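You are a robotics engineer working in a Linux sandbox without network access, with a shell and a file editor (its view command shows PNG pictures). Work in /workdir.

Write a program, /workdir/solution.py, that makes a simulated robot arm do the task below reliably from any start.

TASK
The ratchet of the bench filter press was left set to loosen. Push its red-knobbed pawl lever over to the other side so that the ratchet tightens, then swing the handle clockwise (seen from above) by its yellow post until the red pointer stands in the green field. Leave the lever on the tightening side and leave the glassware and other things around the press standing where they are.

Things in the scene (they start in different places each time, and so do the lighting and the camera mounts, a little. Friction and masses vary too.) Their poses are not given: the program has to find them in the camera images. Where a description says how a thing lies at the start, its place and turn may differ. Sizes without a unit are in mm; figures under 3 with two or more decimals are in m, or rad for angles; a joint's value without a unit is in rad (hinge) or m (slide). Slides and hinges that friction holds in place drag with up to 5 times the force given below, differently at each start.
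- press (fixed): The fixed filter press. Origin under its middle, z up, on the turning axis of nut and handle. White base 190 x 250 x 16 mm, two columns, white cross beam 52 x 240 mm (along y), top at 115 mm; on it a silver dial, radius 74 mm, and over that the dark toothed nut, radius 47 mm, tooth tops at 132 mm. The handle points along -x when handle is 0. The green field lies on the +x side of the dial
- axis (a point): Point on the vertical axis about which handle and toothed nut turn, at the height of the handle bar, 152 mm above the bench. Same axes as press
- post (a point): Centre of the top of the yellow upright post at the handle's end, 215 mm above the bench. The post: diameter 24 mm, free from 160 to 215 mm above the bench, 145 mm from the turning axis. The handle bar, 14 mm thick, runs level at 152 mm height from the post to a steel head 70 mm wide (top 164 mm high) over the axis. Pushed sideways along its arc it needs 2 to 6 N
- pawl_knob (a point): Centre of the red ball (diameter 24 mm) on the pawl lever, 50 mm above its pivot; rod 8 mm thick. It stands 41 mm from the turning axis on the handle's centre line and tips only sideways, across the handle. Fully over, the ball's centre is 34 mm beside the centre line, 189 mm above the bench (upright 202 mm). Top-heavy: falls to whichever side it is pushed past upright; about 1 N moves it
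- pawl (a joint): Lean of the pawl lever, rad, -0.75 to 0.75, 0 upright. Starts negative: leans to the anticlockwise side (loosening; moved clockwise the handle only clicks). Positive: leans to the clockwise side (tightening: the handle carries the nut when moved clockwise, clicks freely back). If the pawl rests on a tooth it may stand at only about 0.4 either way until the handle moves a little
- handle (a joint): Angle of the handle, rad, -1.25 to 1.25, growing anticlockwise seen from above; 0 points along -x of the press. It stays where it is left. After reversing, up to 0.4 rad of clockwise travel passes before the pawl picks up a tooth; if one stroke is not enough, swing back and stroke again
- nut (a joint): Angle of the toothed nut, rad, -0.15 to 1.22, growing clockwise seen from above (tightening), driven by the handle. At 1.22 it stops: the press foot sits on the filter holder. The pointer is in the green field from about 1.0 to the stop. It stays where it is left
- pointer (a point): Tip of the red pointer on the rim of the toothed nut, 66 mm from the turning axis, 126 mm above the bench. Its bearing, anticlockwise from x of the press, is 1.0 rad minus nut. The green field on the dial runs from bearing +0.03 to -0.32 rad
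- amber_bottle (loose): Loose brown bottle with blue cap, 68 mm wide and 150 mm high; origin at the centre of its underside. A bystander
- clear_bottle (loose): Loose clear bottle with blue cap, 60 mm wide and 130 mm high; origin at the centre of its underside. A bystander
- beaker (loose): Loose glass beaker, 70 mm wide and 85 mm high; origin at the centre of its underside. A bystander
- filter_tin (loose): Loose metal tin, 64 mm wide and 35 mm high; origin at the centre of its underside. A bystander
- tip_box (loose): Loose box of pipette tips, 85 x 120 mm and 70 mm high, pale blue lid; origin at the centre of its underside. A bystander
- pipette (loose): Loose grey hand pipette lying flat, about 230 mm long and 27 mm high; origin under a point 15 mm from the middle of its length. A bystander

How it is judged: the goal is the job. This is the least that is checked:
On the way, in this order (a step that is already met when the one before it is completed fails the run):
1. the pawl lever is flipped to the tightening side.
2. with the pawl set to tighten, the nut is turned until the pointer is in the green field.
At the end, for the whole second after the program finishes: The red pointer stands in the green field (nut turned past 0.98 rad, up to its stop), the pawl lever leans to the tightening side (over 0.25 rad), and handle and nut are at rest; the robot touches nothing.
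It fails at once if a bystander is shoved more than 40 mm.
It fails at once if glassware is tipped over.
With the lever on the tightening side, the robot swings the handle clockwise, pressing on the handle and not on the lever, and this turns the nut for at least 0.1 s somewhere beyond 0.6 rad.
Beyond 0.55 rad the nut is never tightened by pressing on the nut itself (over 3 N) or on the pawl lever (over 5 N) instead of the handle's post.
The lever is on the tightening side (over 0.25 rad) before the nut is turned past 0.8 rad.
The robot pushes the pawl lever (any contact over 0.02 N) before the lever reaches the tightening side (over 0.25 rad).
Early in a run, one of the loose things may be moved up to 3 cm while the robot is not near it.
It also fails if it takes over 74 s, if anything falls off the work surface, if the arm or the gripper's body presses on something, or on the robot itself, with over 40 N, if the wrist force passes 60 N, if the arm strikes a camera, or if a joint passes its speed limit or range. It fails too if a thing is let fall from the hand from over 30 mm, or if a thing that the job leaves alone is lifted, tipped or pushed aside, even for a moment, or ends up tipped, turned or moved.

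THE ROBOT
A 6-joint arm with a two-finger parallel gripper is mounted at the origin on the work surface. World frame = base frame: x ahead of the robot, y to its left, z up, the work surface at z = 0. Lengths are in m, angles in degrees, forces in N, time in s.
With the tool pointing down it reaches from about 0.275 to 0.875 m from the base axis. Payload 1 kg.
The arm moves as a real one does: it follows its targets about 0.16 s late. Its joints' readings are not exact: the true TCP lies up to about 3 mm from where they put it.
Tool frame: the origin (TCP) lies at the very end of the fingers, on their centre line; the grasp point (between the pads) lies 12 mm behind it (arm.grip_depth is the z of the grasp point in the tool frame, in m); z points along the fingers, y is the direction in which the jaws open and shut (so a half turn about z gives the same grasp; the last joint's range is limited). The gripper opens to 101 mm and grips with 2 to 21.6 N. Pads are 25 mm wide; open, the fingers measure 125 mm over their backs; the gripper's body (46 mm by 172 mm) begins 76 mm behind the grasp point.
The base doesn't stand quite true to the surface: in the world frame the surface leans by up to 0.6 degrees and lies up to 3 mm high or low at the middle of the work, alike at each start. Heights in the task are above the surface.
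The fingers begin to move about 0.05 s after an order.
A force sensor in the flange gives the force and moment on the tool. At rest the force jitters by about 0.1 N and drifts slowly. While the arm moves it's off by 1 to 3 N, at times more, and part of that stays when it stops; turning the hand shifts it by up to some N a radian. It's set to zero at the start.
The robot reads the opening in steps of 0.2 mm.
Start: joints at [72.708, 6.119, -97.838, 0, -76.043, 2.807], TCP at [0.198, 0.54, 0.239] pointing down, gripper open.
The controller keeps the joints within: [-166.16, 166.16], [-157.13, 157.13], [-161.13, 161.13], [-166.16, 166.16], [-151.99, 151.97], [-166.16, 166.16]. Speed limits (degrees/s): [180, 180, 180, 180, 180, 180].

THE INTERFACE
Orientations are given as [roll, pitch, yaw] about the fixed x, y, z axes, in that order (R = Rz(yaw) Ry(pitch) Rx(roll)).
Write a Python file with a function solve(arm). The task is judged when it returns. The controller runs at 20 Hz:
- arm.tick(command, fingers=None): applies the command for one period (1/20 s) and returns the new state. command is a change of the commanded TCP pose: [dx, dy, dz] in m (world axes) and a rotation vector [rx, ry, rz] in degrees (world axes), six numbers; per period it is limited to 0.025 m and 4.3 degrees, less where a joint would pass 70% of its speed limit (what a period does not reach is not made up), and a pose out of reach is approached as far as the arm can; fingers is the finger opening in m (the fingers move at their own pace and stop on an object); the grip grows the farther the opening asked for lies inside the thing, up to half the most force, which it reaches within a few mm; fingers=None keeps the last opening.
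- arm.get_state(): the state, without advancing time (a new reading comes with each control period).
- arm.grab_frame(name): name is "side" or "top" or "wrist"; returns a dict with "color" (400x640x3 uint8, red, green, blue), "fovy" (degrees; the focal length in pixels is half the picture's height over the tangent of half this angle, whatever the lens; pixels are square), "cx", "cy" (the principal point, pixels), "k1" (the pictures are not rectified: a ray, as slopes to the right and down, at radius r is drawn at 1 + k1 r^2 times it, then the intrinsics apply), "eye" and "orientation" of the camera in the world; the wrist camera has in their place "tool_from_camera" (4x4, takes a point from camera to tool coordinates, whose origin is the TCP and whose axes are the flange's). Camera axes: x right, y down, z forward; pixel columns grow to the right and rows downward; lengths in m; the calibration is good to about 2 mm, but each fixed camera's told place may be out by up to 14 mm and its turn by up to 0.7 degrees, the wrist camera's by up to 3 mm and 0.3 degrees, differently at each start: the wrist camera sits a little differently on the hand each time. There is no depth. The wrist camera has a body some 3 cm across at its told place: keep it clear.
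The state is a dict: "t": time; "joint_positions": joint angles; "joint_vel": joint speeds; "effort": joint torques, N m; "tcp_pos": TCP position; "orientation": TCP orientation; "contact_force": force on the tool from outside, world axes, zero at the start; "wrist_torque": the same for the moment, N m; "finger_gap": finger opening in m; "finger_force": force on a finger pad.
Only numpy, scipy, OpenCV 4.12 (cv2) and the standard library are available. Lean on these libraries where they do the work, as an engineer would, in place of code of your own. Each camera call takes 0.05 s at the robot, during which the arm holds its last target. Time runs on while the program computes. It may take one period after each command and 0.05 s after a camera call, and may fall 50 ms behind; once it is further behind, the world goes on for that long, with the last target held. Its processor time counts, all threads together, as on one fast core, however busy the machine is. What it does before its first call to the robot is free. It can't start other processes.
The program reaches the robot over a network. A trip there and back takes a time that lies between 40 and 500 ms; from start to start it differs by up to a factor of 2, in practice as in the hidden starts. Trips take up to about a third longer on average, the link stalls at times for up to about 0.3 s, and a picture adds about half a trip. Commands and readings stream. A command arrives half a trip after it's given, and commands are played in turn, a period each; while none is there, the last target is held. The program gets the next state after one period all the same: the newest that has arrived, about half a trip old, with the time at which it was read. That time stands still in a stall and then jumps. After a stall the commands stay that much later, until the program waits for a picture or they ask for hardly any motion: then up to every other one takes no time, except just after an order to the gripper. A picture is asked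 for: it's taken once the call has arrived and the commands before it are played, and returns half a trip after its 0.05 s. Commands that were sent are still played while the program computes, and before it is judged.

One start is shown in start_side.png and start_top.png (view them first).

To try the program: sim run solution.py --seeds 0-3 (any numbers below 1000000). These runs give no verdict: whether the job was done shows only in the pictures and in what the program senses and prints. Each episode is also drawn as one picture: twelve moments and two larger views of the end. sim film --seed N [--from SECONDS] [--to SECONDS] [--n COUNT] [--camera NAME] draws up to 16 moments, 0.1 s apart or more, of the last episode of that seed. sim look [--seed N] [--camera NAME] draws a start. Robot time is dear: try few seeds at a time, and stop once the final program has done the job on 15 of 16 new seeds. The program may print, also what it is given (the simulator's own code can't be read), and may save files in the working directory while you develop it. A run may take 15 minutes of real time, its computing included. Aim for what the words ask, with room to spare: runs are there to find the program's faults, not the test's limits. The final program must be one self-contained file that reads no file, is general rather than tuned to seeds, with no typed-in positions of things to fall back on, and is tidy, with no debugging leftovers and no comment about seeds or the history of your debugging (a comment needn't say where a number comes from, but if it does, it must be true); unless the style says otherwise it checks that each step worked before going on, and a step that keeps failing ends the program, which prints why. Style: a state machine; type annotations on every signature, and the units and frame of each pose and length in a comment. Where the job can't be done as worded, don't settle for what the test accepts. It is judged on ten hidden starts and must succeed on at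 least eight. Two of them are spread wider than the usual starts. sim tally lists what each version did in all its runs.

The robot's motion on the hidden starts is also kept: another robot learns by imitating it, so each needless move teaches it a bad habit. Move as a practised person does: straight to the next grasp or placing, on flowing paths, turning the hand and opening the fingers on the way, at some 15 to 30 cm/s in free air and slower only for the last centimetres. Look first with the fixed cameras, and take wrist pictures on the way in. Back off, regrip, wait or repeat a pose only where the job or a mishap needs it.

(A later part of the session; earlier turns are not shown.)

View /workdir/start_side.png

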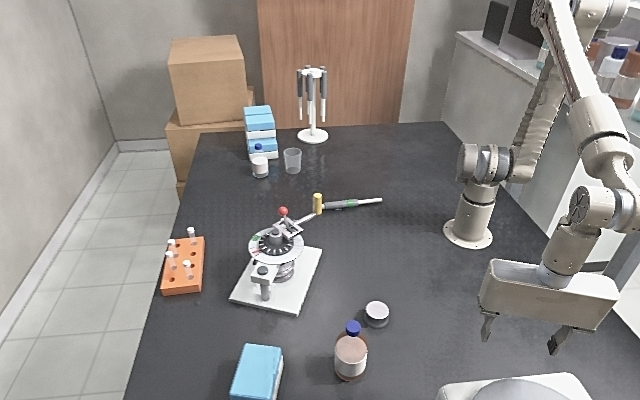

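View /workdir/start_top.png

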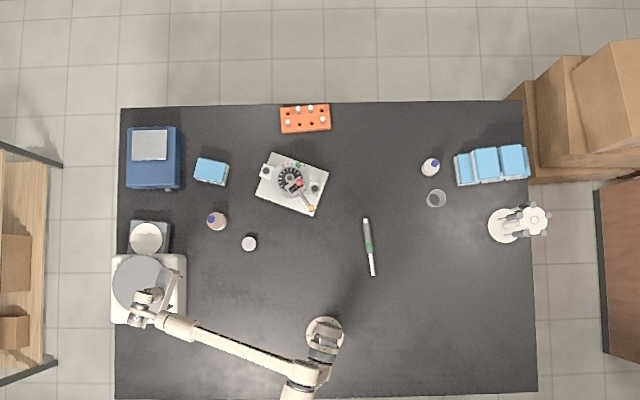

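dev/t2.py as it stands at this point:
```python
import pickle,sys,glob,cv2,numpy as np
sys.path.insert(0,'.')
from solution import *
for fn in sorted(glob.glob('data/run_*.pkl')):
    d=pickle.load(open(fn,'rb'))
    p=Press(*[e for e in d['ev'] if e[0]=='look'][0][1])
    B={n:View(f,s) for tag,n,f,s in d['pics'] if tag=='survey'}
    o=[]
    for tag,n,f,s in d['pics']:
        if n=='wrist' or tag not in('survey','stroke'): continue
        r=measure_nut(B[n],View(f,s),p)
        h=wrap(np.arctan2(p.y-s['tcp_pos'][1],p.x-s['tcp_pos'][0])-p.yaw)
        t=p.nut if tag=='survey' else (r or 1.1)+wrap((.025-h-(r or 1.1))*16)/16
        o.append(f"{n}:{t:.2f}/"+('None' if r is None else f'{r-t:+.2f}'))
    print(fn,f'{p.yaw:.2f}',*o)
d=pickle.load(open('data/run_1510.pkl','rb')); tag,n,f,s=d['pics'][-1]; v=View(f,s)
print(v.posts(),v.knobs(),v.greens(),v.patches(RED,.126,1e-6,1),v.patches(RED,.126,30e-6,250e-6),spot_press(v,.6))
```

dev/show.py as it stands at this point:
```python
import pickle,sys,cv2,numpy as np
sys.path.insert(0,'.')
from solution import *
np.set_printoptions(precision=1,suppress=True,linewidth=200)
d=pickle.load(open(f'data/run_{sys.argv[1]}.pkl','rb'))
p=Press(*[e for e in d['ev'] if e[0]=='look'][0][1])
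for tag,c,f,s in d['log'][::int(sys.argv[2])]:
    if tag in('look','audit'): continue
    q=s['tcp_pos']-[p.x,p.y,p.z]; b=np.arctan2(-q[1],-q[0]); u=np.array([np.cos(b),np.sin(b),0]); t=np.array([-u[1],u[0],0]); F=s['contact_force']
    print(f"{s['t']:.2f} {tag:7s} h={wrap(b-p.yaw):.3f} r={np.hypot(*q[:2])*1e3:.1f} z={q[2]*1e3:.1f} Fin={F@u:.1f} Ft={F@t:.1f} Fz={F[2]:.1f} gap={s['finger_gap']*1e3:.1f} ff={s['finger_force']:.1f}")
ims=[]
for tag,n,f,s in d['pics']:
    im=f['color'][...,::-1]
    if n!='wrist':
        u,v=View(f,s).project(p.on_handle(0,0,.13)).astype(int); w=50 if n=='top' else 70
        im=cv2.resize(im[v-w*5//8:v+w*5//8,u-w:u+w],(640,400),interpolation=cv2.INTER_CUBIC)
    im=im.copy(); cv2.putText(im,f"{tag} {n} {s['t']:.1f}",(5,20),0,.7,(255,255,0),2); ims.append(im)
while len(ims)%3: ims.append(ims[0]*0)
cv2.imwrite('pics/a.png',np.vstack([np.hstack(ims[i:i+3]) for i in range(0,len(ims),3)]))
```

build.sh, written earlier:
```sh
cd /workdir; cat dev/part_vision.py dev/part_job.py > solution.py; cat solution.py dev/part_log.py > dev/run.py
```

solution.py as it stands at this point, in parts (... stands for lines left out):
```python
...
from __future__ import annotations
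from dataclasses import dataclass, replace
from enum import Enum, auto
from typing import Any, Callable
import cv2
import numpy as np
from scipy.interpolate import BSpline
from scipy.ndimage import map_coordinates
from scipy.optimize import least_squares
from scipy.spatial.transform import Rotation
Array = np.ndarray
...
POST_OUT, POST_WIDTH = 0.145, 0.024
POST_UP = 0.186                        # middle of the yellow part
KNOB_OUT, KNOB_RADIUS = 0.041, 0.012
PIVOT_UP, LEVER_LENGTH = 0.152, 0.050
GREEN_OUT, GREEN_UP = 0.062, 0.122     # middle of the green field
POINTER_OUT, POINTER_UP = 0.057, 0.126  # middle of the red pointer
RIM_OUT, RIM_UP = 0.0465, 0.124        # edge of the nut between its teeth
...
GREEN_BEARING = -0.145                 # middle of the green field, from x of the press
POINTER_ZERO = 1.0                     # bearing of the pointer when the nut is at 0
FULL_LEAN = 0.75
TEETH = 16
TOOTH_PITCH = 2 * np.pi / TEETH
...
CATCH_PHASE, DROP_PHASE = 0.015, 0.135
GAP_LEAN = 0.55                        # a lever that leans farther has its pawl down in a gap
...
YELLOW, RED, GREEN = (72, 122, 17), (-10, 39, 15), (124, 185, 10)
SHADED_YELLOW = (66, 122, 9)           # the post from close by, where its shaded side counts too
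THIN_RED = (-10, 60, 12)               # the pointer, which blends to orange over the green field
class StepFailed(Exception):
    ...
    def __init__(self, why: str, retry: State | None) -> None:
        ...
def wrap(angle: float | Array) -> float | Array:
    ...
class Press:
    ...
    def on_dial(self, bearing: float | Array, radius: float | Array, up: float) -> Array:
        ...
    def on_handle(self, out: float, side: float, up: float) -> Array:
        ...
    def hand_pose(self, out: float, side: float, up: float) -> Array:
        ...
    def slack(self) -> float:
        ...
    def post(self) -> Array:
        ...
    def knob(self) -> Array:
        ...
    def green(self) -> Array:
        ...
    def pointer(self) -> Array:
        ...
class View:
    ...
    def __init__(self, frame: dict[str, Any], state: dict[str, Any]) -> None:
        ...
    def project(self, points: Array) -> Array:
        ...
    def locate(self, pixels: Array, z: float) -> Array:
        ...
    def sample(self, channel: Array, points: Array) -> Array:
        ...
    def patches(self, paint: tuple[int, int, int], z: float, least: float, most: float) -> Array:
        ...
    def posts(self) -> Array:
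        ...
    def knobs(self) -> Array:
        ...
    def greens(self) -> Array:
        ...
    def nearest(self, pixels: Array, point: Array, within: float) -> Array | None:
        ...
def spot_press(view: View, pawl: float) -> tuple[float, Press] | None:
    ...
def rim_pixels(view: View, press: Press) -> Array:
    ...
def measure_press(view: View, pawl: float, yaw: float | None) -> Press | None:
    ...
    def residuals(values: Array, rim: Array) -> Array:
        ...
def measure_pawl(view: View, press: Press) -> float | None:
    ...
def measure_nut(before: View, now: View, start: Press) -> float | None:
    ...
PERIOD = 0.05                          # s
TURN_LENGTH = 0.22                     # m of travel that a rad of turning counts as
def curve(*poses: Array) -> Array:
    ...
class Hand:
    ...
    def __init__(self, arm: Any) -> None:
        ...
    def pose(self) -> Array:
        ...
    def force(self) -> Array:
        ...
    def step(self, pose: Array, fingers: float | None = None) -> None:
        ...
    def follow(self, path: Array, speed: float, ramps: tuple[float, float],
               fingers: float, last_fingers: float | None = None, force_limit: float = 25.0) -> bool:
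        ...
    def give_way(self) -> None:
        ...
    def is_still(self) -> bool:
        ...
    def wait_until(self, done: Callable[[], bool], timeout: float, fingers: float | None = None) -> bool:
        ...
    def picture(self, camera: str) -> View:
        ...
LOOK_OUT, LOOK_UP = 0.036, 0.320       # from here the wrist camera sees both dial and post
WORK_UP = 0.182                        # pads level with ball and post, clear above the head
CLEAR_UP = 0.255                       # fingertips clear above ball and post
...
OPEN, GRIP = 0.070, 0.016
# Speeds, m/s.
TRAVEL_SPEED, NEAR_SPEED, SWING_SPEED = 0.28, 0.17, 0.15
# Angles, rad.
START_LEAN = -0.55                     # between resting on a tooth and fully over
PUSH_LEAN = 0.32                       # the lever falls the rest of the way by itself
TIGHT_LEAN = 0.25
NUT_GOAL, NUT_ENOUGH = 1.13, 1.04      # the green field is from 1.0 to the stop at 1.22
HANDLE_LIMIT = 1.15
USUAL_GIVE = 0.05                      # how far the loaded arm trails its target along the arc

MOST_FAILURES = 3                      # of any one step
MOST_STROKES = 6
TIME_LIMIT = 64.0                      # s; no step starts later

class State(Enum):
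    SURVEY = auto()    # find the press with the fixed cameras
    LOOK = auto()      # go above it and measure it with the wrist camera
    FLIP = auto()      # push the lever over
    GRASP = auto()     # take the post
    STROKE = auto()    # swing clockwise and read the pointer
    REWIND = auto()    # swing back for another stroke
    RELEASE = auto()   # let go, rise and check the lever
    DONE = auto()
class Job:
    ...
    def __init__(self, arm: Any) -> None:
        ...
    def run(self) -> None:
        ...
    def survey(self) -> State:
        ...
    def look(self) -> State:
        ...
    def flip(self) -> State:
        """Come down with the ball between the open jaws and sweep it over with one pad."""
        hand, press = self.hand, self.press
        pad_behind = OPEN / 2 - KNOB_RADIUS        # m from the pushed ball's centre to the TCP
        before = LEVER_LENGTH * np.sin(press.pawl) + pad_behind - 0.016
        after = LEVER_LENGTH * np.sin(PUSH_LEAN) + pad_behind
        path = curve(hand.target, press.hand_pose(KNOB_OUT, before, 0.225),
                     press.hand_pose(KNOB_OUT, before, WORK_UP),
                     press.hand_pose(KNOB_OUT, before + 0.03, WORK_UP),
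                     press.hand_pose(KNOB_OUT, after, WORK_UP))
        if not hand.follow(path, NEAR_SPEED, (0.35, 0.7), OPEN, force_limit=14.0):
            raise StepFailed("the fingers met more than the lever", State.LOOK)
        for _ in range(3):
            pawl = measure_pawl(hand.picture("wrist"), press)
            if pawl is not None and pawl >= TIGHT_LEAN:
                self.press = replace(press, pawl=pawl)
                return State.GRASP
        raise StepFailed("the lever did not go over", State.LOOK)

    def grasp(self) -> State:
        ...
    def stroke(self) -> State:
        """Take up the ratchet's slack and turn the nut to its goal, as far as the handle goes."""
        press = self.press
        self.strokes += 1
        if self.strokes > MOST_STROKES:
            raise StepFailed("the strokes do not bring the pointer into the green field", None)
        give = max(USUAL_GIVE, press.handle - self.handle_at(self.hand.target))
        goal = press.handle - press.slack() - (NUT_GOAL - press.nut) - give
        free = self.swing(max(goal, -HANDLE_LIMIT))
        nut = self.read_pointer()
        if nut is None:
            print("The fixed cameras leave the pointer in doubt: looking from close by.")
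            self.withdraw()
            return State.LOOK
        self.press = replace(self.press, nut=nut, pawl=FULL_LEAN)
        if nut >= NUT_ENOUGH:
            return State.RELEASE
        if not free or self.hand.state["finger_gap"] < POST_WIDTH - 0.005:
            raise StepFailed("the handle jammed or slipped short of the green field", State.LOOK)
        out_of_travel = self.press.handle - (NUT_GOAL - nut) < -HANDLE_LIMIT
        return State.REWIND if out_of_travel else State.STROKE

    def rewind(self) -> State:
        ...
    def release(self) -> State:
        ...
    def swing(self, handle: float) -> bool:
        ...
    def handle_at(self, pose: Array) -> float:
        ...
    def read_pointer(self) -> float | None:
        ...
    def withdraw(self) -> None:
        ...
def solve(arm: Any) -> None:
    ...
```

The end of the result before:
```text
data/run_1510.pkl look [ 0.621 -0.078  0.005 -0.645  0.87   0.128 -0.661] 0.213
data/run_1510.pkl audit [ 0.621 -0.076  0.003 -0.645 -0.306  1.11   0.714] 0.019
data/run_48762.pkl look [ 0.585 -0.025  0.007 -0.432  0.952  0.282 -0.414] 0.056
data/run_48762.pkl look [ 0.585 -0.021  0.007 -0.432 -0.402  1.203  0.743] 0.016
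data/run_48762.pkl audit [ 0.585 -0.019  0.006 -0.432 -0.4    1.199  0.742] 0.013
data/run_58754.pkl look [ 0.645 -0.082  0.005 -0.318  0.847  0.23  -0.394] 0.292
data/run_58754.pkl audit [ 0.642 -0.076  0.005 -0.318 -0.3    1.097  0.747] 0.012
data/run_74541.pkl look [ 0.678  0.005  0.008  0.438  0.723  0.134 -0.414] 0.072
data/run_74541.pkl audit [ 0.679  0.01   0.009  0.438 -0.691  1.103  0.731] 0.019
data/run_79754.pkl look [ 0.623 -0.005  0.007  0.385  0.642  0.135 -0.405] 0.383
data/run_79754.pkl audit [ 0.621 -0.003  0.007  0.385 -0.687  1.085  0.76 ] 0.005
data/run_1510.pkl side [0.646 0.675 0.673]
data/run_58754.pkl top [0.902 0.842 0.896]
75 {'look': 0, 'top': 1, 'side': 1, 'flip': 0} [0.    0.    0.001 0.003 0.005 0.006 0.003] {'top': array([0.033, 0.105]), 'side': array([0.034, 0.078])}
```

```bash
cd /workdir; sim run dev/run.py --seeds 5-9 | grep -v -e drawn -e survey -e printed; sed 's/^HANDLE_LIMIT = 1.15/HANDLE_LIMIT = 0.42/' dev/run.py > dev/run0.py; sim run dev/run0.py --seeds 1; python3 dev/t2.py | head -10
```

```text
seed 5: stopped at 11.11 s: the program stopped with an error, or used up its computing time (11.11 s, 0.28 s of it while the program computed)
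  peaks (forces smoothed over 0.04 s; joint_speed as a share of its limit): {'wrist_N': 11.47, 'joint_speed': 0.46}
    Traceback (most recent call last):
      File "/workdir/dev/run.py", line 649, in solve
        h.follow(curve(h.target,job.press.hand_pose(.045,0,.32)),.28,(.4,.6)); h.wait_until(h.is_still,1)
        ~~~~~~~~^^^^^^^^^^^^^^^^^^^^^^^^^^^^^^^^^^^^^^^^^^^^^^^^^^^^^^^^^^^^^
    TypeError: Hand.follow() missing 1 required positional argument: 'fingers'
    3.97 look [ 0.582 -0.052  0.005  0.     0.609  0.128 -0.389] 0.344
    5.81 flip [ 0.582 -0.052  0.005  0.     0.609  0.128  0.45 ] 0.344
    7.22 grasp [ 0.582 -0.052  0.005  0.     0.609  0.128  0.45 ] 0.344
    9.84 stroke [ 0.582 -0.052  0.005  0.    -0.699  1.107  0.75 ] 0.015
    11.07 release [ 0.582 -0.052  0.005  0.    -0.699  1.107  0.675] 0.015
    Done: nut at 1.11 rad, lever at +0.68 rad.
    tag 15762
seed 6: stopped at 10.87 s: the program stopped with an error, or used up its computing time (10.87 s, 0.36 s of it while the program computed)
  peaks (forces smoothed over 0.04 s; joint_speed as a share of its limit): {'wrist_N': 6.27, 'joint_speed': 0.48}
    Traceback (most recent call last):
      File "/workdir/dev/run.py", line 649, in solve
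        h.follow(curve(h.target,job.press.hand_pose(.045,0,.32)),.28,(.4,.6)); h.wait_until(h.is_still,1)
        ~~~~~~~~^^^^^^^^^^^^^^^^^^^^^^^^^^^^^^^^^^^^^^^^^^^^^^^^^^^^^^^^^^^^^
    TypeError: Hand.follow() missing 1 required positional argument: 'fingers'
    3.85 look [ 0.517  0.055  0.009  0.341  1.026  0.203 -0.398] 0.051
    5.64 flip [0.517 0.055 0.009 0.341 1.026 0.203 0.45 ] 0.051
    7.03 grasp [0.517 0.055 0.009 0.341 1.026 0.203 0.45 ] 0.051
    9.54 stroke [ 0.517  0.055  0.009  0.341 -0.353  1.153  0.75 ] 0.015
    10.83 release [ 0.517  0.055  0.009  0.341 -0.353  1.153  0.75 ] 0.015
    Done: nut at 1.15 rad, lever at +0.75 rad.
    tag 51933
seed 7: stopped at 10.02 s: the program stopped with an error, or used up its computing time (10.02 s, 0.21 s of it while the program computed)
  peaks (forces smoothed over 0.04 s; joint_speed as a share of its limit): {'wrist_N': 9.55, 'joint_speed': 0.45}
    Traceback (most recent call last):
      File "/workdir/dev/run.py", line 649, in solve
        h.follow(curve(h.target,job.press.hand_pose(.045,0,.32)),.28,(.4,.6)); h.wait_until(h.is_still,1)
        ~~~~~~~~^^^^^^^^^^^^^^^^^^^^^^^^^^^^^^^^^^^^^^^^^^^^^^^^^^^^^^^^^^^^^
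    TypeError: Hand.follow() missing 1 required positional argument: 'fingers'
    3.48 look [ 0.629  0.165  0.008  0.049  0.732  0.272 -0.685] 0.219
    5.34 flip [0.629 0.165 0.008 0.049 0.732 0.272 0.625] 0.219
    6.69 grasp [0.629 0.165 0.008 0.049 0.732 0.272 0.625] 0.219
    8.84 stroke [ 0.629  0.165  0.008  0.049 -0.31   1.11   0.75 ] 0.015
    9.98 release [ 0.629  0.165  0.008  0.049 -0.31   1.11   0.75 ] 0.015
    Done: nut at 1.11 rad, lever at +0.75 rad.
    tag 22599
seed 8: stopped at 10.65 s: the program stopped with an error, or used up its computing time (10.65 s, 0.17 s of it while the program computed)
  peaks (forces smoothed over 0.04 s; joint_speed as a share of its limit): {'wrist_N': 8.26, 'joint_speed': 0.47}
    Traceback (most recent call last):
      File "/workdir/dev/run.py", line 649, in solve
        h.follow(curve(h.target,job.press.hand_pose(.045,0,.32)),.28,(.4,.6)); h.wait_until(h.is_still,1)
        ~~~~~~~~^^^^^^^^^^^^^^^^^^^^^^^^^^^^^^^^^^^^^^^^^^^^^^^^^^^^^^^^^^^^^
    TypeError: Hand.follow() missing 1 required positional argument: 'fingers'
    3.76 look [ 0.573  0.095  0.008  0.414  0.97   0.129 -0.383] 0.314
    5.53 flip [0.573 0.095 0.008 0.414 0.97  0.129 0.5  ] 0.314
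    6.94 grasp [0.573 0.095 0.008 0.414 0.97  0.129 0.5  ] 0.314
    9.38 stroke [ 0.573  0.095  0.008  0.414 -0.343  1.143  0.75 ] 0.015
    10.61 release [ 0.573  0.095  0.008  0.414 -0.343  1.143  0.75 ] 0.015
    Done: nut at 1.14 rad, lever at +0.75 rad.
    tag 33802
seed 9: stopped at 10.23 s: the program stopped with an error, or used up its computing time (10.23 s, 0.07 s of it while the program computed)
  peaks (forces smoothed over 0.04 s; joint_speed as a share of its limit): {'wrist_N': 7.25, 'joint_speed': 0.42}
    Traceback (most recent call last):
      File "/workdir/dev/run.py", line 649, in solve
        h.follow(curve(h.target,job.press.hand_pose(.045,0,.32)),.28,(.4,.6)); h.wait_until(h.is_still,1)
        ~~~~~~~~^^^^^^^^^^^^^^^^^^^^^^^^^^^^^^^^^^^^^^^^^^^^^^^^^^^^^^^^^^^^^
    TypeError: Hand.follow() missing 1 required positional argument: 'fingers'
    3.52 look [ 0.57   0.021  0.007  0.443  0.898  0.283 -0.383] 0.003
    5.29 flip [0.57  0.021 0.007 0.443 0.898 0.283 0.45 ] 0.003
    6.64 grasp [0.57  0.021 0.007 0.443 0.898 0.283 0.45 ] 0.003
    8.97 stroke [ 0.57   0.021  0.007  0.443 -0.334  1.134  0.75 ] 0.015
    10.20 release [ 0.57   0.021  0.007  0.443 -0.334  1.134  0.75 ] 0.015
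    Done: nut at 1.13 rad, lever at +0.75 rad.
    tag 70258
5 run
seed 1: stopped at 13.68 s: the program stopped with an error, or used up its computing time (13.68 s)
  peaks (forces smoothed over 0.04 s; joint_speed as a share of its limit): {'wrist_N': 10.18, 'joint_speed': 0.43}
  printed:
    Traceback (most recent call last):
      File "/workdir/dev/run0.py", line 649, in solve
        h.follow(curve(h.target,job.press.hand_pose(.045,0,.32)),.28,(.4,.6)); h.wait_until(h.is_still,1)
        ~~~~~~~~^^^^^^^^^^^^^^^^^^^^^^^^^^^^^^^^^^^^^^^^^^^^^^^^^^^^^^^^^^^^^
    TypeError: Hand.follow() missing 1 required positional argument: 'fingers'
    0.28 survey [ 0.671  0.02   0.     0.401  0.792  0.    -0.55 ] 0.007
    3.94 look [ 0.677  0.005  0.007  0.439  0.722  0.138 -0.417] 0.075
    5.70 flip [0.677 0.005 0.007 0.439 0.722 0.138 0.425] 0.075
    7.12 grasp [0.677 0.005 0.007 0.439 0.722 0.138 0.425] 0.075
    9.28 stroke [ 0.677  0.005  0.007  0.439 -0.378  0.786  0.75 ] 0.015
    10.74 rewind [0.677 0.005 0.007 0.439 0.257 0.786 0.55 ] 0.257
    12.47 stroke [ 0.677  0.005  0.007  0.439 -0.322  1.122  0.75 ] 0.015
    13.65 release [ 0.677  0.005  0.007  0.439 -0.322  1.122  0.75 ] 0.015
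    Done: nut at 1.12 rad, lever at +0.75 rad.
    tag 74541
seed 1 drawn, picture: /workdir/pics/film_20_1.png
1 run
data/run_1510.pkl -0.65 side:0.12/+0.01 top:0.12/-0.01 side:1.11/+0.01 top:1.11/-0.05
data/run_15762.pkl 0.00 side:0.13/-0.03 top:0.13/-0.02 side:1.12/+0.06 top:1.12/None
data/run_22599.pkl 0.05 side:0.27/-0.02 top:0.27/-0.04 side:1.12/-0.00 top:1.12/-0.06
data/run_33802.pkl 0.41 side:0.13/-0.01 top:0.13/+0.00 side:1.16/+0.00 top:1.16/-0.04
data/run_48762.pkl -0.44 side:0.28/+0.00 top:0.28/-0.01 side:0.66/-0.03 side:1.20/-0.02 top:1.21/+0.00
data/run_51933.pkl 0.34 side:0.20/-0.02 top:0.20/-0.01 side:1.17/-0.03 top:1.17/-0.04
data/run_58754.pkl -0.32 side:0.22/-0.02 top:0.22/-0.02 side:1.10/-0.02 top:1.10/-0.03
data/run_70258.pkl 0.44 side:0.28/+0.01 top:0.28/-0.00 side:1.15/+0.01 top:1.15/-0.04
data/run_74541.pkl 0.44 side:0.14/+0.00 top:0.14/+0.00 side:0.80/-0.08 top:0.80/+0.00 side:1.13/-0.00 top:1.13/+0.01
data/run_79754.pkl 0.38 side:0.13/-0.02 top:0.13/-0.02 side:0.70/-0.04 top:0.70/-0.02 side:1.09/+0.01 top:1.09/None
```

```bash
cd /workdir; sed -i 's/,.28,(.4,.6));/,.28,(.4,.6),OPEN);/' dev/part_log.py; sh dev/build.sh; python3 dev/show.py 15762 2 | sed -n 12,70p
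# faults: first push too short, and first pointer reading lost after a deliberately short stroke
python3 - <<'E'
s=open('dev/run.py').read()
s=s.replace("after = LEVER_LENGTH * np.sin(PUSH_LEAN) + pad_behind","after = LEVER_LENGTH * np.sin(FAULT.pop() if FAULT else PUSH_LEAN) + pad_behind")
s=s.replace("free = self.swing(max(goal, -HANDLE_LIMIT))\n        nut = self.read_pointer()","free = self.swing(max(goal+(.3 if self.strokes==1 else 0), -HANDLE_LIMIT))\n        nut = self.read_pointer() if self.strokes>1 else None")
open('dev/run0.py','w').write(s+'\nFAULT=[-0.2]\n')
E
sim run dev/run0.py --seeds 10; sim film --seed 5 --from 3.5 --to 11 --n 16
```

```bash
cd /workdir; sed -n '285,620p' solution.py; awk 'length>110' solution.py
```

```text
5.17 flip    h=0.890 r=43.2 z=198.2 Fin=1.3 Ft=-3.3 Fz=0.4 gap=70.1 ff=0.0
5.28 flip    h=0.644 r=42.7 z=185.1 Fin=1.8 Ft=-2.6 Fz=-1.3 gap=70.1 ff=0.0
5.38 flip    h=0.402 r=42.4 z=184.1 Fin=2.5 Ft=-2.0 Fz=-0.6 gap=70.1 ff=0.2
5.47 flip    h=0.157 r=44.2 z=185.1 Fin=2.7 Ft=-1.0 Fz=-0.6 gap=70.1 ff=0.1
5.58 flip    h=-0.012 r=50.1 z=183.0 Fin=3.0 Ft=-0.3 Fz=-1.1 gap=70.1 ff=0.0
5.86 grasp   h=-0.119 r=54.6 z=182.5 Fin=2.5 Ft=-0.6 Fz=0.6 gap=70.1 ff=0.0
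5.97 grasp   h=-0.121 r=54.9 z=182.3 Fin=2.6 Ft=-0.2 Fz=0.0 gap=70.1 ff=0.0
6.07 grasp   h=-0.119 r=55.1 z=182.3 Fin=3.0 Ft=-0.4 Fz=0.0 gap=70.1 ff=0.0
6.17 grasp   h=-0.057 r=56.2 z=182.3 Fin=2.8 Ft=0.7 Fz=-0.1 gap=70.1 ff=0.0
6.27 grasp   h=0.106 r=60.2 z=182.3 Fin=2.6 Ft=1.2 Fz=-1.3 gap=70.1 ff=0.0
6.37 grasp   h=0.294 r=68.9 z=182.4 Fin=3.0 Ft=-0.4 Fz=-0.7 gap=70.1 ff=0.0
6.44 grasp   h=0.406 r=78.0 z=182.5 Fin=3.3 Ft=-0.8 Fz=-0.7 gap=70.1 ff=0.0
6.56 grasp   h=0.521 r=93.9 z=182.6 Fin=1.6 Ft=-2.3 Fz=-0.3 gap=70.1 ff=0.0
6.66 grasp   h=0.580 r=109.1 z=182.6 Fin=3.5 Ft=-2.7 Fz=0.7 gap=70.1 ff=0.0
6.76 grasp   h=0.608 r=123.7 z=182.7 Fin=1.1 Ft=-2.4 Fz=-0.3 gap=70.1 ff=0.0
6.87 grasp   h=0.619 r=135.5 z=182.7 Fin=1.7 Ft=-0.8 Fz=-1.1 gap=66.0 ff=0.0
6.97 grasp   h=0.621 r=141.3 z=182.7 Fin=2.2 Ft=-1.1 Fz=-0.6 gap=53.3 ff=0.0
7.05 grasp   h=0.621 r=143.3 z=182.6 Fin=1.6 Ft=-1.6 Fz=-0.6 gap=41.7 ff=0.0
7.17 grasp   h=0.621 r=144.2 z=182.4 Fin=1.5 Ft=-1.3 Fz=-0.1 gap=24.9 ff=0.2
7.25 stroke  h=0.617 r=144.2 z=182.4 Fin=1.8 Ft=-1.4 Fz=0.5 gap=23.9 ff=10.8
7.36 stroke  h=0.618 r=144.2 z=182.4 Fin=2.3 Ft=-1.1 Fz=0.0 gap=23.9 ff=10.8
7.47 stroke  h=0.617 r=144.2 z=182.4 Fin=2.4 Ft=-1.4 Fz=0.0 gap=23.9 ff=10.8
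7.56 stroke  h=0.618 r=144.2 z=182.4 Fin=3.8 Ft=-4.4 Fz=-1.8 gap=23.9 ff=10.9
7.66 stroke  h=0.601 r=143.8 z=182.3 Fin=3.5 Ft=-8.6 Fz=-3.8 gap=23.9 ff=10.9
7.77 stroke  h=0.514 r=144.0 z=182.3 Fin=4.1 Ft=-8.2 Fz=-3.4 gap=23.9 ff=10.9
7.86 stroke  h=0.427 r=144.1 z=182.3 Fin=2.9 Ft=-8.4 Fz=-3.6 gap=23.9 ff=10.9
7.94 stroke  h=0.346 r=144.2 z=182.3 Fin=4.1 Ft=-8.9 Fz=-3.5 gap=23.9 ff=10.9
8.07 stroke  h=0.235 r=144.1 z=182.3 Fin=3.8 Ft=-12.0 Fz=-3.1 gap=24.1 ff=10.9
8.10 stroke  h=0.201 r=144.2 z=182.3 Fin=2.9 Ft=-11.2 Fz=-3.3 gap=24.1 ff=10.9
8.27 stroke  h=0.029 r=144.3 z=182.4 Fin=3.1 Ft=-10.0 Fz=-1.8 gap=24.1 ff=10.9
8.36 stroke  h=-0.033 r=144.3 z=182.5 Fin=4.4 Ft=-11.2 Fz=-0.7 gap=24.1 ff=10.9
8.46 stroke  h=-0.108 r=144.3 z=182.6 Fin=4.3 Ft=-9.8 Fz=-0.7 gap=24.1 ff=10.9
8.57 stroke  h=-0.205 r=144.2 z=182.6 Fin=4.5 Ft=-9.6 Fz=0.9 gap=24.1 ff=10.9
8.66 stroke  h=-0.295 r=144.2 z=182.7 Fin=3.2 Ft=-10.0 Fz=2.9 gap=24.1 ff=10.9
8.76 stroke  h=-0.394 r=144.1 z=182.8 Fin=4.5 Ft=-10.1 Fz=4.7 gap=24.1 ff=10.9
8.87 stroke  h=-0.498 r=143.9 z=182.9 Fin=4.3 Ft=-9.8 Fz=5.0 gap=24.1 ff=10.9
8.97 stroke  h=-0.579 r=143.8 z=183.0 Fin=3.7 Ft=-9.8 Fz=6.1 gap=24.1 ff=10.9
9.07 stroke  h=-0.639 r=143.6 z=183.1 Fin=3.9 Ft=-9.6 Fz=6.4 gap=24.1 ff=10.9
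9.14 stroke  h=-0.668 r=143.6 z=183.2 Fin=4.1 Ft=-9.5 Fz=7.1 gap=24.1 ff=10.9
9.26 stroke  h=-0.691 r=143.5 z=183.2 Fin=4.4 Ft=-9.5 Fz=6.9 gap=24.1 ff=10.9
9.28 stroke  h=-0.693 r=143.5 z=183.2 Fin=4.1 Ft=-9.6 Fz=6.7 gap=24.1 ff=10.9
9.47 stroke  h=-0.700 r=143.5 z=183.2 Fin=4.1 Ft=-9.1 Fz=6.5 gap=24.1 ff=10.9
9.93 release h=-0.701 r=143.5 z=183.2 Fin=4.5 Ft=-9.6 Fz=6.7 gap=24.1 ff=10.9
10.04 release h=-0.721 r=143.2 z=183.0 Fin=4.4 Ft=-5.1 Fz=5.6 gap=29.9 ff=2.5
10.14 release h=-0.763 r=142.4 z=182.1 Fin=6.6 Ft=2.1 Fz=-0.8 gap=43.0 ff=0.0
10.24 release h=-0.761 r=143.0 z=181.6 Fin=5.7 Ft=-0.1 Fz=-0.3 gap=57.2 ff=0.0
10.33 release h=-0.766 r=143.1 z=182.1 Fin=6.4 Ft=0.4 Fz=-0.2 gap=67.5 ff=0.0
10.44 release h=-0.765 r=143.7 z=184.7 Fin=5.2 Ft=1.0 Fz=-0.9 gap=69.7 ff=0.0
10.54 release h=-0.765 r=143.8 z=194.3 Fin=6.3 Ft=0.5 Fz=-1.1 gap=69.9 ff=0.0
10.63 release h=-0.771 r=143.1 z=208.7 Fin=5.9 Ft=1.1 Fz=-0.5 gap=70.1 ff=0.0
10.74 release h=-0.775 r=142.7 z=226.5 Fin=5.4 Ft=1.3 Fz=-0.4 gap=70.1 ff=0.0
10.82 release h=-0.776 r=142.6 z=238.6 Fin=5.6 Ft=1.4 Fz=0.1 gap=70.1 ff=0.0
seed 10: ran (22.96 s, 0.06 s of it while the program computed)
  peaks (forces smoothed over 0.04 s; joint_speed as a share of its limit): {'wrist_N': 8.26, 'joint_speed': 0.48}
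  printed:
    0.36 survey [ 0.616 -0.128  0.    -0.474  0.881  0.    -0.55 ] 0.096
    4.14 look [ 0.614 -0.142  0.005 -0.417  0.819  0.052 -0.437] 0.085
    6.29 flip [ 0.614 -0.142  0.005 -0.417  0.819  0.052 -0.437] 0.085
    FLIP failed: the lever did not go over
    8.24 look [ 0.613 -0.141  0.006 -0.417  0.821  0.052 -0.44 ] 0.088
    10.04 flip [ 0.613 -0.141  0.006 -0.417  0.821  0.052  0.425] 0.088
    11.39 grasp [ 0.613 -0.141  0.006 -0.417  0.821  0.052  0.425] 0.088
    The fixed cameras leave the pointer in doubt: looking from close by.
    14.52 stroke [ 0.613 -0.141  0.006 -0.417 -0.44   0.052  0.425] 0.005
    15.84 look [ 0.618 -0.14   0.006 -0.417 -0.447  0.853  0.724] 0.013
    17.65 grasp [ 0.618 -0.14   0.006 -0.417 -0.447  0.853  0.724] 0.013
    19.11 stroke [ 0.618 -0.14   0.006 -0.417 -0.754  1.162  0.75 ] 0.015
    20.32 release [ 0.618 -0.14   0.006 -0.417 -0.754  1.162  0.7  ] 0.015
    Done: nut at 1.16 rad, lever at +0.70 rad.
    AUDIT [ 0.618 -0.139  0.004 -0.417 -0.787  1.193  0.733] 0.013571230268266121
    tag 90035
seed 10 drawn, picture: /workdir/pics/film_21_10.png
1 run
picture: /workdir/pics/part_0_5.png
```

```text
    knob = view.nearest(view.knobs(), replace(press, pawl=0.0).knob(), 0.055)
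    if knob is None:
        return None
    leans = np.linspace(-FULL_LEAN, FULL_LEAN, 61)
    drawn = view.project(np.array([replace(press, pawl=lean).knob() for lean in leans]))
    return float(leans[np.linalg.norm(drawn - knob, axis=1).argmin()])


def measure_nut(before: View, now: View, start: Press) -> float | None:
    """Angle of the nut (rad) in a fixed camera's picture, or None if the pointer is not seen.
    `before` is the same camera's picture of the press as it stood at `start`."""
    green = before.nearest(before.greens(), start.green(), 0.06)
    if green is None:
        return None
    # The camera's told pose is rough: shift the model so that its green field is the one seen.
    shift = before.locate(green, start.green()[2]) - start.green()
    nuts = np.arange(-0.4, 1.36, 0.01)
    points = shift + start.on_dial(POINTER_ZERO - nuts[:, None],
                                   POINTER_OUT + np.linspace(-0.004, 0.009, 7), POINTER_UP)
    was, red = (view.sample(view.redness, points).mean(axis=1) for view in (before, now))
    was, red = was - np.median(was), red - np.median(red)
    # Colour is blurred: take out most of the field's green, not all, for shade weakens it.
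    red -= 0.7 * np.minimum(was, 0)
    peak = red.argmax()
    return float(nuts[peak]) if red[peak] > 2.5 and 0 < peak < len(nuts) - 1 else None


# ---------------------------------------------------------------- motion

PERIOD = 0.05                          # s
TURN_LENGTH = 0.22                     # m of travel that a rad of turning counts as


def curve(*poses: Array) -> Array:
    """Dense path of hand poses from the first to the last, rounding those between."""
    degree = min(2, len(poses) - 1)
    knots = np.r_[[0] * degree, np.linspace(0, 1, len(poses) - degree + 1), [1] * degree]
    return BSpline(knots, np.array(poses), degree)(np.linspace(0, 1, 200))


class Hand:
    """The arm, commanded by hand poses (world)."""

    def __init__(self, arm: Any) -> None:
        self.arm = arm
        self.state = arm.get_state()
        self.target = self.pose()      # the commanded hand pose

    def pose(self) -> Array:
        """The hand pose (world) as last read."""
        return np.append(self.state["tcp_pos"], np.radians(self.state["orientation"][2]))

    def force(self) -> Array:
        """Force on the tool, N, world axes."""
        return np.asarray(self.state["contact_force"])

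    def step(self, pose: Array, fingers: float | None = None) -> None:
        """Command a hand pose (world) and a finger opening (m) for one period."""
        change = pose - self.target
        self.state = self.arm.tick([*change[:3], 0.0, 0.0, np.degrees(change[3])], fingers)
        self.target = pose

    def follow(self, path: Array, speed: float, ramps: tuple[float, float],
               fingers: float, last_fingers: float | None = None, force_limit: float = 25.0) -> bool:
        """Run along a dense path of hand poses (world) at up to `speed` (m/s), with `ramps` (s)
        to speed up and slow down. `fingers` is the opening (m), and `last_fingers` that for the
        last millimetres. If the force changes by over `force_limit` (N), takes the target back
        to where the hand is and returns False."""
        steps = np.diff(path, axis=0)
        along = np.r_[0, np.cumsum(np.maximum(np.linalg.norm(steps[:, :3], axis=1),
                                              TURN_LENGTH * np.abs(steps[:, 3])))]
        duration = max(along[-1] / speed + sum(ramps) / 2, 0.7 * sum(ramps))
        times = np.arange(PERIOD / 2, duration, PERIOD)
        rise, fall = np.clip(times / ramps[0], 0, 1), np.clip((duration - times) / ramps[1], 0, 1)
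        progress = np.cumsum(np.sin(rise * np.pi / 2) ** 2 * np.sin(fall * np.pi / 2) ** 2)
        rest_force = self.force()
        for distance in progress / progress[-1] * along[-1]:
            if last_fingers is not None and along[-1] - distance < 0.004:
                fingers = last_fingers
            self.step(np.array([np.interp(distance, along, column) for column in path.T]), fingers)
            if np.linalg.norm(self.force() - rest_force) > force_limit:
                self.give_way()
                return False
        return True

    def give_way(self) -> None:
        """Bring the target back to where the hand is, and let the arm come to rest."""
        start, here = self.target, self.pose()
        count = 1 + int(max(np.linalg.norm((here - start)[:3]) / 0.02, abs(here[3] - start[3]) / 0.07))
        for share in np.linspace(0, 1, count + 1)[1:]:
            self.step(start + share * (here - start))
        self.wait_until(self.is_still, 1.0)

    def is_still(self) -> bool:
        """Whether the arm is all but at rest."""
        return bool(np.abs(self.state["joint_vel"]).max() < 2.5)    # degrees/s

    def wait_until(self, done: Callable[[], bool], timeout: float, fingers: float | None = None) -> bool:
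        """Hold the pose, with a finger opening (m), until `done` or for `timeout` (s)."""
        for _ in range(round(timeout / PERIOD)):
            self.step(self.target, fingers)
            if done():
                return True
        return False

    def picture(self, camera: str) -> View:
        """A picture from one of the cameras."""
        frame = self.arm.grab_frame(camera)
        self.state = self.arm.get_state()
        return View(frame, self.state)


# ---------------------------------------------------------------- the job

# TCP places in the handle frame, m.
LOOK_OUT, LOOK_UP = 0.036, 0.320       # from here the wrist camera sees both dial and post
WORK_UP = 0.182                        # pads level with ball and post, clear above the head
CLEAR_UP = 0.255                       # fingertips clear above ball and post
# Finger openings, m.
OPEN, GRIP = 0.070, 0.016
# Speeds, m/s.
TRAVEL_SPEED, NEAR_SPEED, SWING_SPEED = 0.28, 0.17, 0.15
# Angles, rad.
START_LEAN = -0.55                     # between resting on a tooth and fully over
PUSH_LEAN = 0.32                       # the lever falls the rest of the way by itself
TIGHT_LEAN = 0.25
NUT_GOAL, NUT_ENOUGH = 1.13, 1.04      # the green field is from 1.0 to the stop at 1.22
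HANDLE_LIMIT = 1.15
USUAL_GIVE = 0.05                      # how far the loaded arm trails its target along the arc

MOST_FAILURES = 3                      # of any one step
MOST_STROKES = 6
TIME_LIMIT = 64.0                      # s; no step starts later


class State(Enum):
    SURVEY = auto()    # find the press with the fixed cameras
    LOOK = auto()      # go above it and measure it with the wrist camera
    FLIP = auto()      # push the lever over
    GRASP = auto()     # take the post
    STROKE = auto()    # swing clockwise and read the pointer
    REWIND = auto()    # swing back for another stroke
    RELEASE = auto()   # let go, rise and check the lever
    DONE = auto()


class Job:
    """The state machine. Each state's method checks its own result and returns the next state."""

    def __init__(self, arm: Any) -> None:
        self.hand = Hand(arm)
        self.press: Press                          # the present estimate
        self.start: Press | None = None            # as first measured from close by
        self.first_views: dict[str, View] = {}     # the fixed cameras' pictures of the start
        self.look_up = LOOK_UP                     # m above the bench
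        self.strokes = 0

    def run(self) -> None:
        """Run the states until the job is done or a step keeps failing."""
        steps = {State.SURVEY: self.survey, State.LOOK: self.look, State.FLIP: self.flip,
                 State.GRASP: self.grasp, State.STROKE: self.stroke, State.REWIND: self.rewind,
                 State.RELEASE: self.release}
        failures = dict.fromkeys(State, 0)
        state = State.SURVEY
        while state is not State.DONE:
            try:
                if self.hand.state["t"] > TIME_LIMIT:
                    raise StepFailed("out of time", None)
                state = steps[state]()
            except StepFailed as failure:
                failures[state] += 1
                print(f"{state.name} failed: {failure}")
                self.withdraw()
                if failure.retry is None or failures[state] >= MOST_FAILURES:
                    print("Giving up.")
                    return
                state = failure.retry
        print(f"Done: nut at {self.press.nut:.2f} rad, lever at {self.press.pawl:+.2f} rad.")

    def survey(self) -> State:
        self.first_views = {name: self.hand.picture(name) for name in ("side", "top")}
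        spotted = [spot_press(view, START_LEAN) for view in self.first_views.values()]
        found = [press for _, press in sorted(filter(None, spotted), key=lambda pair: pair[0])]
        if not found:
            raise StepFailed("neither fixed camera shows the post and the lever", State.SURVEY)
        best, other = found[0], found[-1]
        if np.hypot(best.x - other.x, best.y - other.y) > 0.09:
            other = best
        turn = wrap(other.yaw + other.handle - best.yaw - best.handle)
        self.press = replace(best, x=(best.x + other.x) / 2, y=(best.y + other.y) / 2,
                             handle=best.handle + turn / 2)
        return State.LOOK

    def look(self) -> State:
        hand = self.hand
        goal = self.press.hand_pose(LOOK_OUT, -0.01, self.look_up)
        if not hand.follow(curve(hand.target, goal), TRAVEL_SPEED, (0.5, 0.8), OPEN):
            raise StepFailed("bumped into something on the way", None)
        view = hand.picture("wrist")
        if not hand.is_still():
            hand.wait_until(hand.is_still, 1.0)
            view = hand.picture("wrist")
        yaw = self.start.yaw if self.start else None
        press = measure_press(view, self.press.pawl, yaw) or measure_press(view, -self.press.pawl, yaw)
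        if self.start is None:
            # The arm's first reading sags below its target; now that it has moved they agree.
            hand.target = hand.pose()
        if press is None:
            spotted = spot_press(view, self.press.pawl)
            self.press = spotted[1] if spotted else self.press
            self.look_up += 0.04
            raise StepFailed("the wrist camera does not show the whole press", State.LOOK)
        self.press = press
        self.start = self.start or press
        if press.pawl < TIGHT_LEAN:
            return State.FLIP
        return State.GRASP if press.nut < NUT_ENOUGH else State.DONE

    def flip(self) -> State:
        """Come down with the ball between the open jaws and sweep it over with one pad."""
        hand, press = self.hand, self.press
        pad_behind = OPEN / 2 - KNOB_RADIUS        # m from the pushed ball's centre to the TCP
        before = LEVER_LENGTH * np.sin(press.pawl) + pad_behind - 0.016
        after = LEVER_LENGTH * np.sin(PUSH_LEAN) + pad_behind
        path = curve(hand.target, press.hand_pose(KNOB_OUT, before, 0.225),
                     press.hand_pose(KNOB_OUT, before, WORK_UP),
                     press.hand_pose(KNOB_OUT, before + 0.03, WORK_UP),
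                     press.hand_pose(KNOB_OUT, after, WORK_UP))
        if not hand.follow(path, NEAR_SPEED, (0.35, 0.7), OPEN, force_limit=14.0):
            raise StepFailed("the fingers met more than the lever", State.LOOK)
        for _ in range(3):
            pawl = measure_pawl(hand.picture("wrist"), press)
            if pawl is not None and pawl >= TIGHT_LEAN:
                self.press = replace(press, pawl=pawl)
                return State.GRASP
        raise StepFailed("the lever did not go over", State.LOOK)

    def grasp(self) -> State:
        """Bring the post between the jaws, along the bar if the hand is down, and close them."""
        hand, press = self.hand, self.press
        goal = press.hand_pose(POST_OUT, 0.0, WORK_UP)
        if hand.target[2] < press.z + CLEAR_UP - 0.01:
            via = press.hand_pose(0.095, 0.0, WORK_UP)
        else:
            via = press.hand_pose(POST_OUT, 0.0, CLEAR_UP)
        if not hand.follow(curve(hand.target, via, goal), NEAR_SPEED, (0.3, 0.45), OPEN, GRIP):
            raise StepFailed("bumped on the way to the post", State.LOOK)
        hand.wait_until(lambda: hand.state["finger_gap"] < POST_WIDTH + 0.004
                        and hand.state["finger_force"] > 2, 2.0, GRIP)
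        if abs(hand.state["finger_gap"] - POST_WIDTH) > 0.005:
            raise StepFailed("the jaws did not close on the post", State.LOOK)
        return State.STROKE

    def stroke(self) -> State:
        """Take up the ratchet's slack and turn the nut to its goal, as far as the handle goes."""
        press = self.press
        self.strokes += 1
        if self.strokes > MOST_STROKES:
            raise StepFailed("the strokes do not bring the pointer into the green field", None)
        give = max(USUAL_GIVE, press.handle - self.handle_at(self.hand.target))
        goal = press.handle - press.slack() - (NUT_GOAL - press.nut) - give
        free = self.swing(max(goal, -HANDLE_LIMIT))
        nut = self.read_pointer()
        if nut is None:
            print("The fixed cameras leave the pointer in doubt: looking from close by.")
            self.withdraw()
            return State.LOOK
        self.press = replace(self.press, nut=nut, pawl=FULL_LEAN)
        if nut >= NUT_ENOUGH:
            return State.RELEASE
        if not free or self.hand.state["finger_gap"] < POST_WIDTH - 0.005:
            raise StepFailed("the handle jammed or slipped short of the green field", State.LOOK)
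        out_of_travel = self.press.handle - (NUT_GOAL - nut) < -HANDLE_LIMIT
        return State.REWIND if out_of_travel else State.STROKE

    def rewind(self) -> State:
        """Click back over as many teeth as the next stroke needs."""
        press = self.press
        lacking = NUT_GOAL + USUAL_GIVE - press.nut - (press.handle + HANDLE_LIMIT)
        teeth = np.ceil(lacking / TOOTH_PITCH)
        if not self.swing(min(press.handle + (teeth + 0.7) * TOOTH_PITCH, HANDLE_LIMIT)):
            raise StepFailed("the handle does not swing back", State.LOOK)
        self.press = replace(self.press, pawl=GAP_LEAN)
        return State.STROKE

    def release(self) -> State:
        self.withdraw()
        if self.hand.state["finger_gap"] < POST_WIDTH + 0.02:
            raise StepFailed("the jaws did not open", State.RELEASE)
        pawl = measure_pawl(self.hand.picture("wrist"), self.press)
        if pawl is None or pawl < TIGHT_LEAN:
            raise StepFailed("the lever is not seen on the tightening side", State.LOOK)
        self.press = replace(self.press, pawl=pawl)
        return State.DONE

    def swing(self, handle: float) -> bool:
        """Carry the post along its arc to a handle angle (rad). False if it met a hard stop."""
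        hand, press = self.hand, self.press
        path = np.array([replace(press, handle=angle).hand_pose(POST_OUT, 0.0, WORK_UP)
                         for angle in np.linspace(self.handle_at(hand.target), handle, 60)])
        path += np.linspace(1, 0, len(path))[:, None] * (hand.target - path[0])
        free = hand.follow(path, SWING_SPEED * TURN_LENGTH / POST_OUT, (0.35, 0.6), GRIP, force_limit=38.0)
        hand.wait_until(hand.is_still, 0.6)
        # A load that forces the jaws apart leaves the post behind their middle.
        behind = max(0.0, hand.state["finger_gap"] - POST_WIDTH) / 2 / POST_OUT
        self.press = replace(press, handle=self.handle_at(hand.pose())
                             + np.sign(press.handle - handle) * behind)
        return free

    def handle_at(self, pose: Array) -> float:
        """Angle of the handle (rad) whose post is held at a hand pose (world)."""
        return wrap(np.arctan2(self.press.y - pose[1], self.press.x - pose[0]) - self.press.yaw)

    def read_pointer(self) -> float | None:
        """Angle of the nut (rad) after a stroke, or None if in doubt. The fixed cameras tell
        which tooth the pawl is driving; the handle's angle then gives the nut's exactly."""
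        readings = [measure_nut(before, self.hand.picture(name), self.start)
                    for name, before in self.first_views.items()]
        # A hidden green field can pass for a pointer on it, so believe the lower reading.
        seen = min((nut for nut in readings if nut is not None), default=None)
        if seen is None:
            return None
        miss = wrap((CATCH_PHASE - self.press.handle - seen) * TEETH) / TEETH
        return seen + miss if abs(miss) < 0.15 else None

    def withdraw(self) -> None:
        """If the hand is down at the press, open the jaws and rise clear of it."""
        hand = self.hand
        if self.start is None or hand.target[2] > self.press.z + CLEAR_UP - 0.01:
            return
        hand.wait_until(lambda: hand.state["finger_gap"] > POST_WIDTH + 0.006, 1.0, OPEN)
        goal = hand.target.copy()
        goal[2] = self.press.z + CLEAR_UP
        hand.follow(curve(hand.target, goal), NEAR_SPEED, (0.3, 0.4), OPEN, force_limit=45.0)
```

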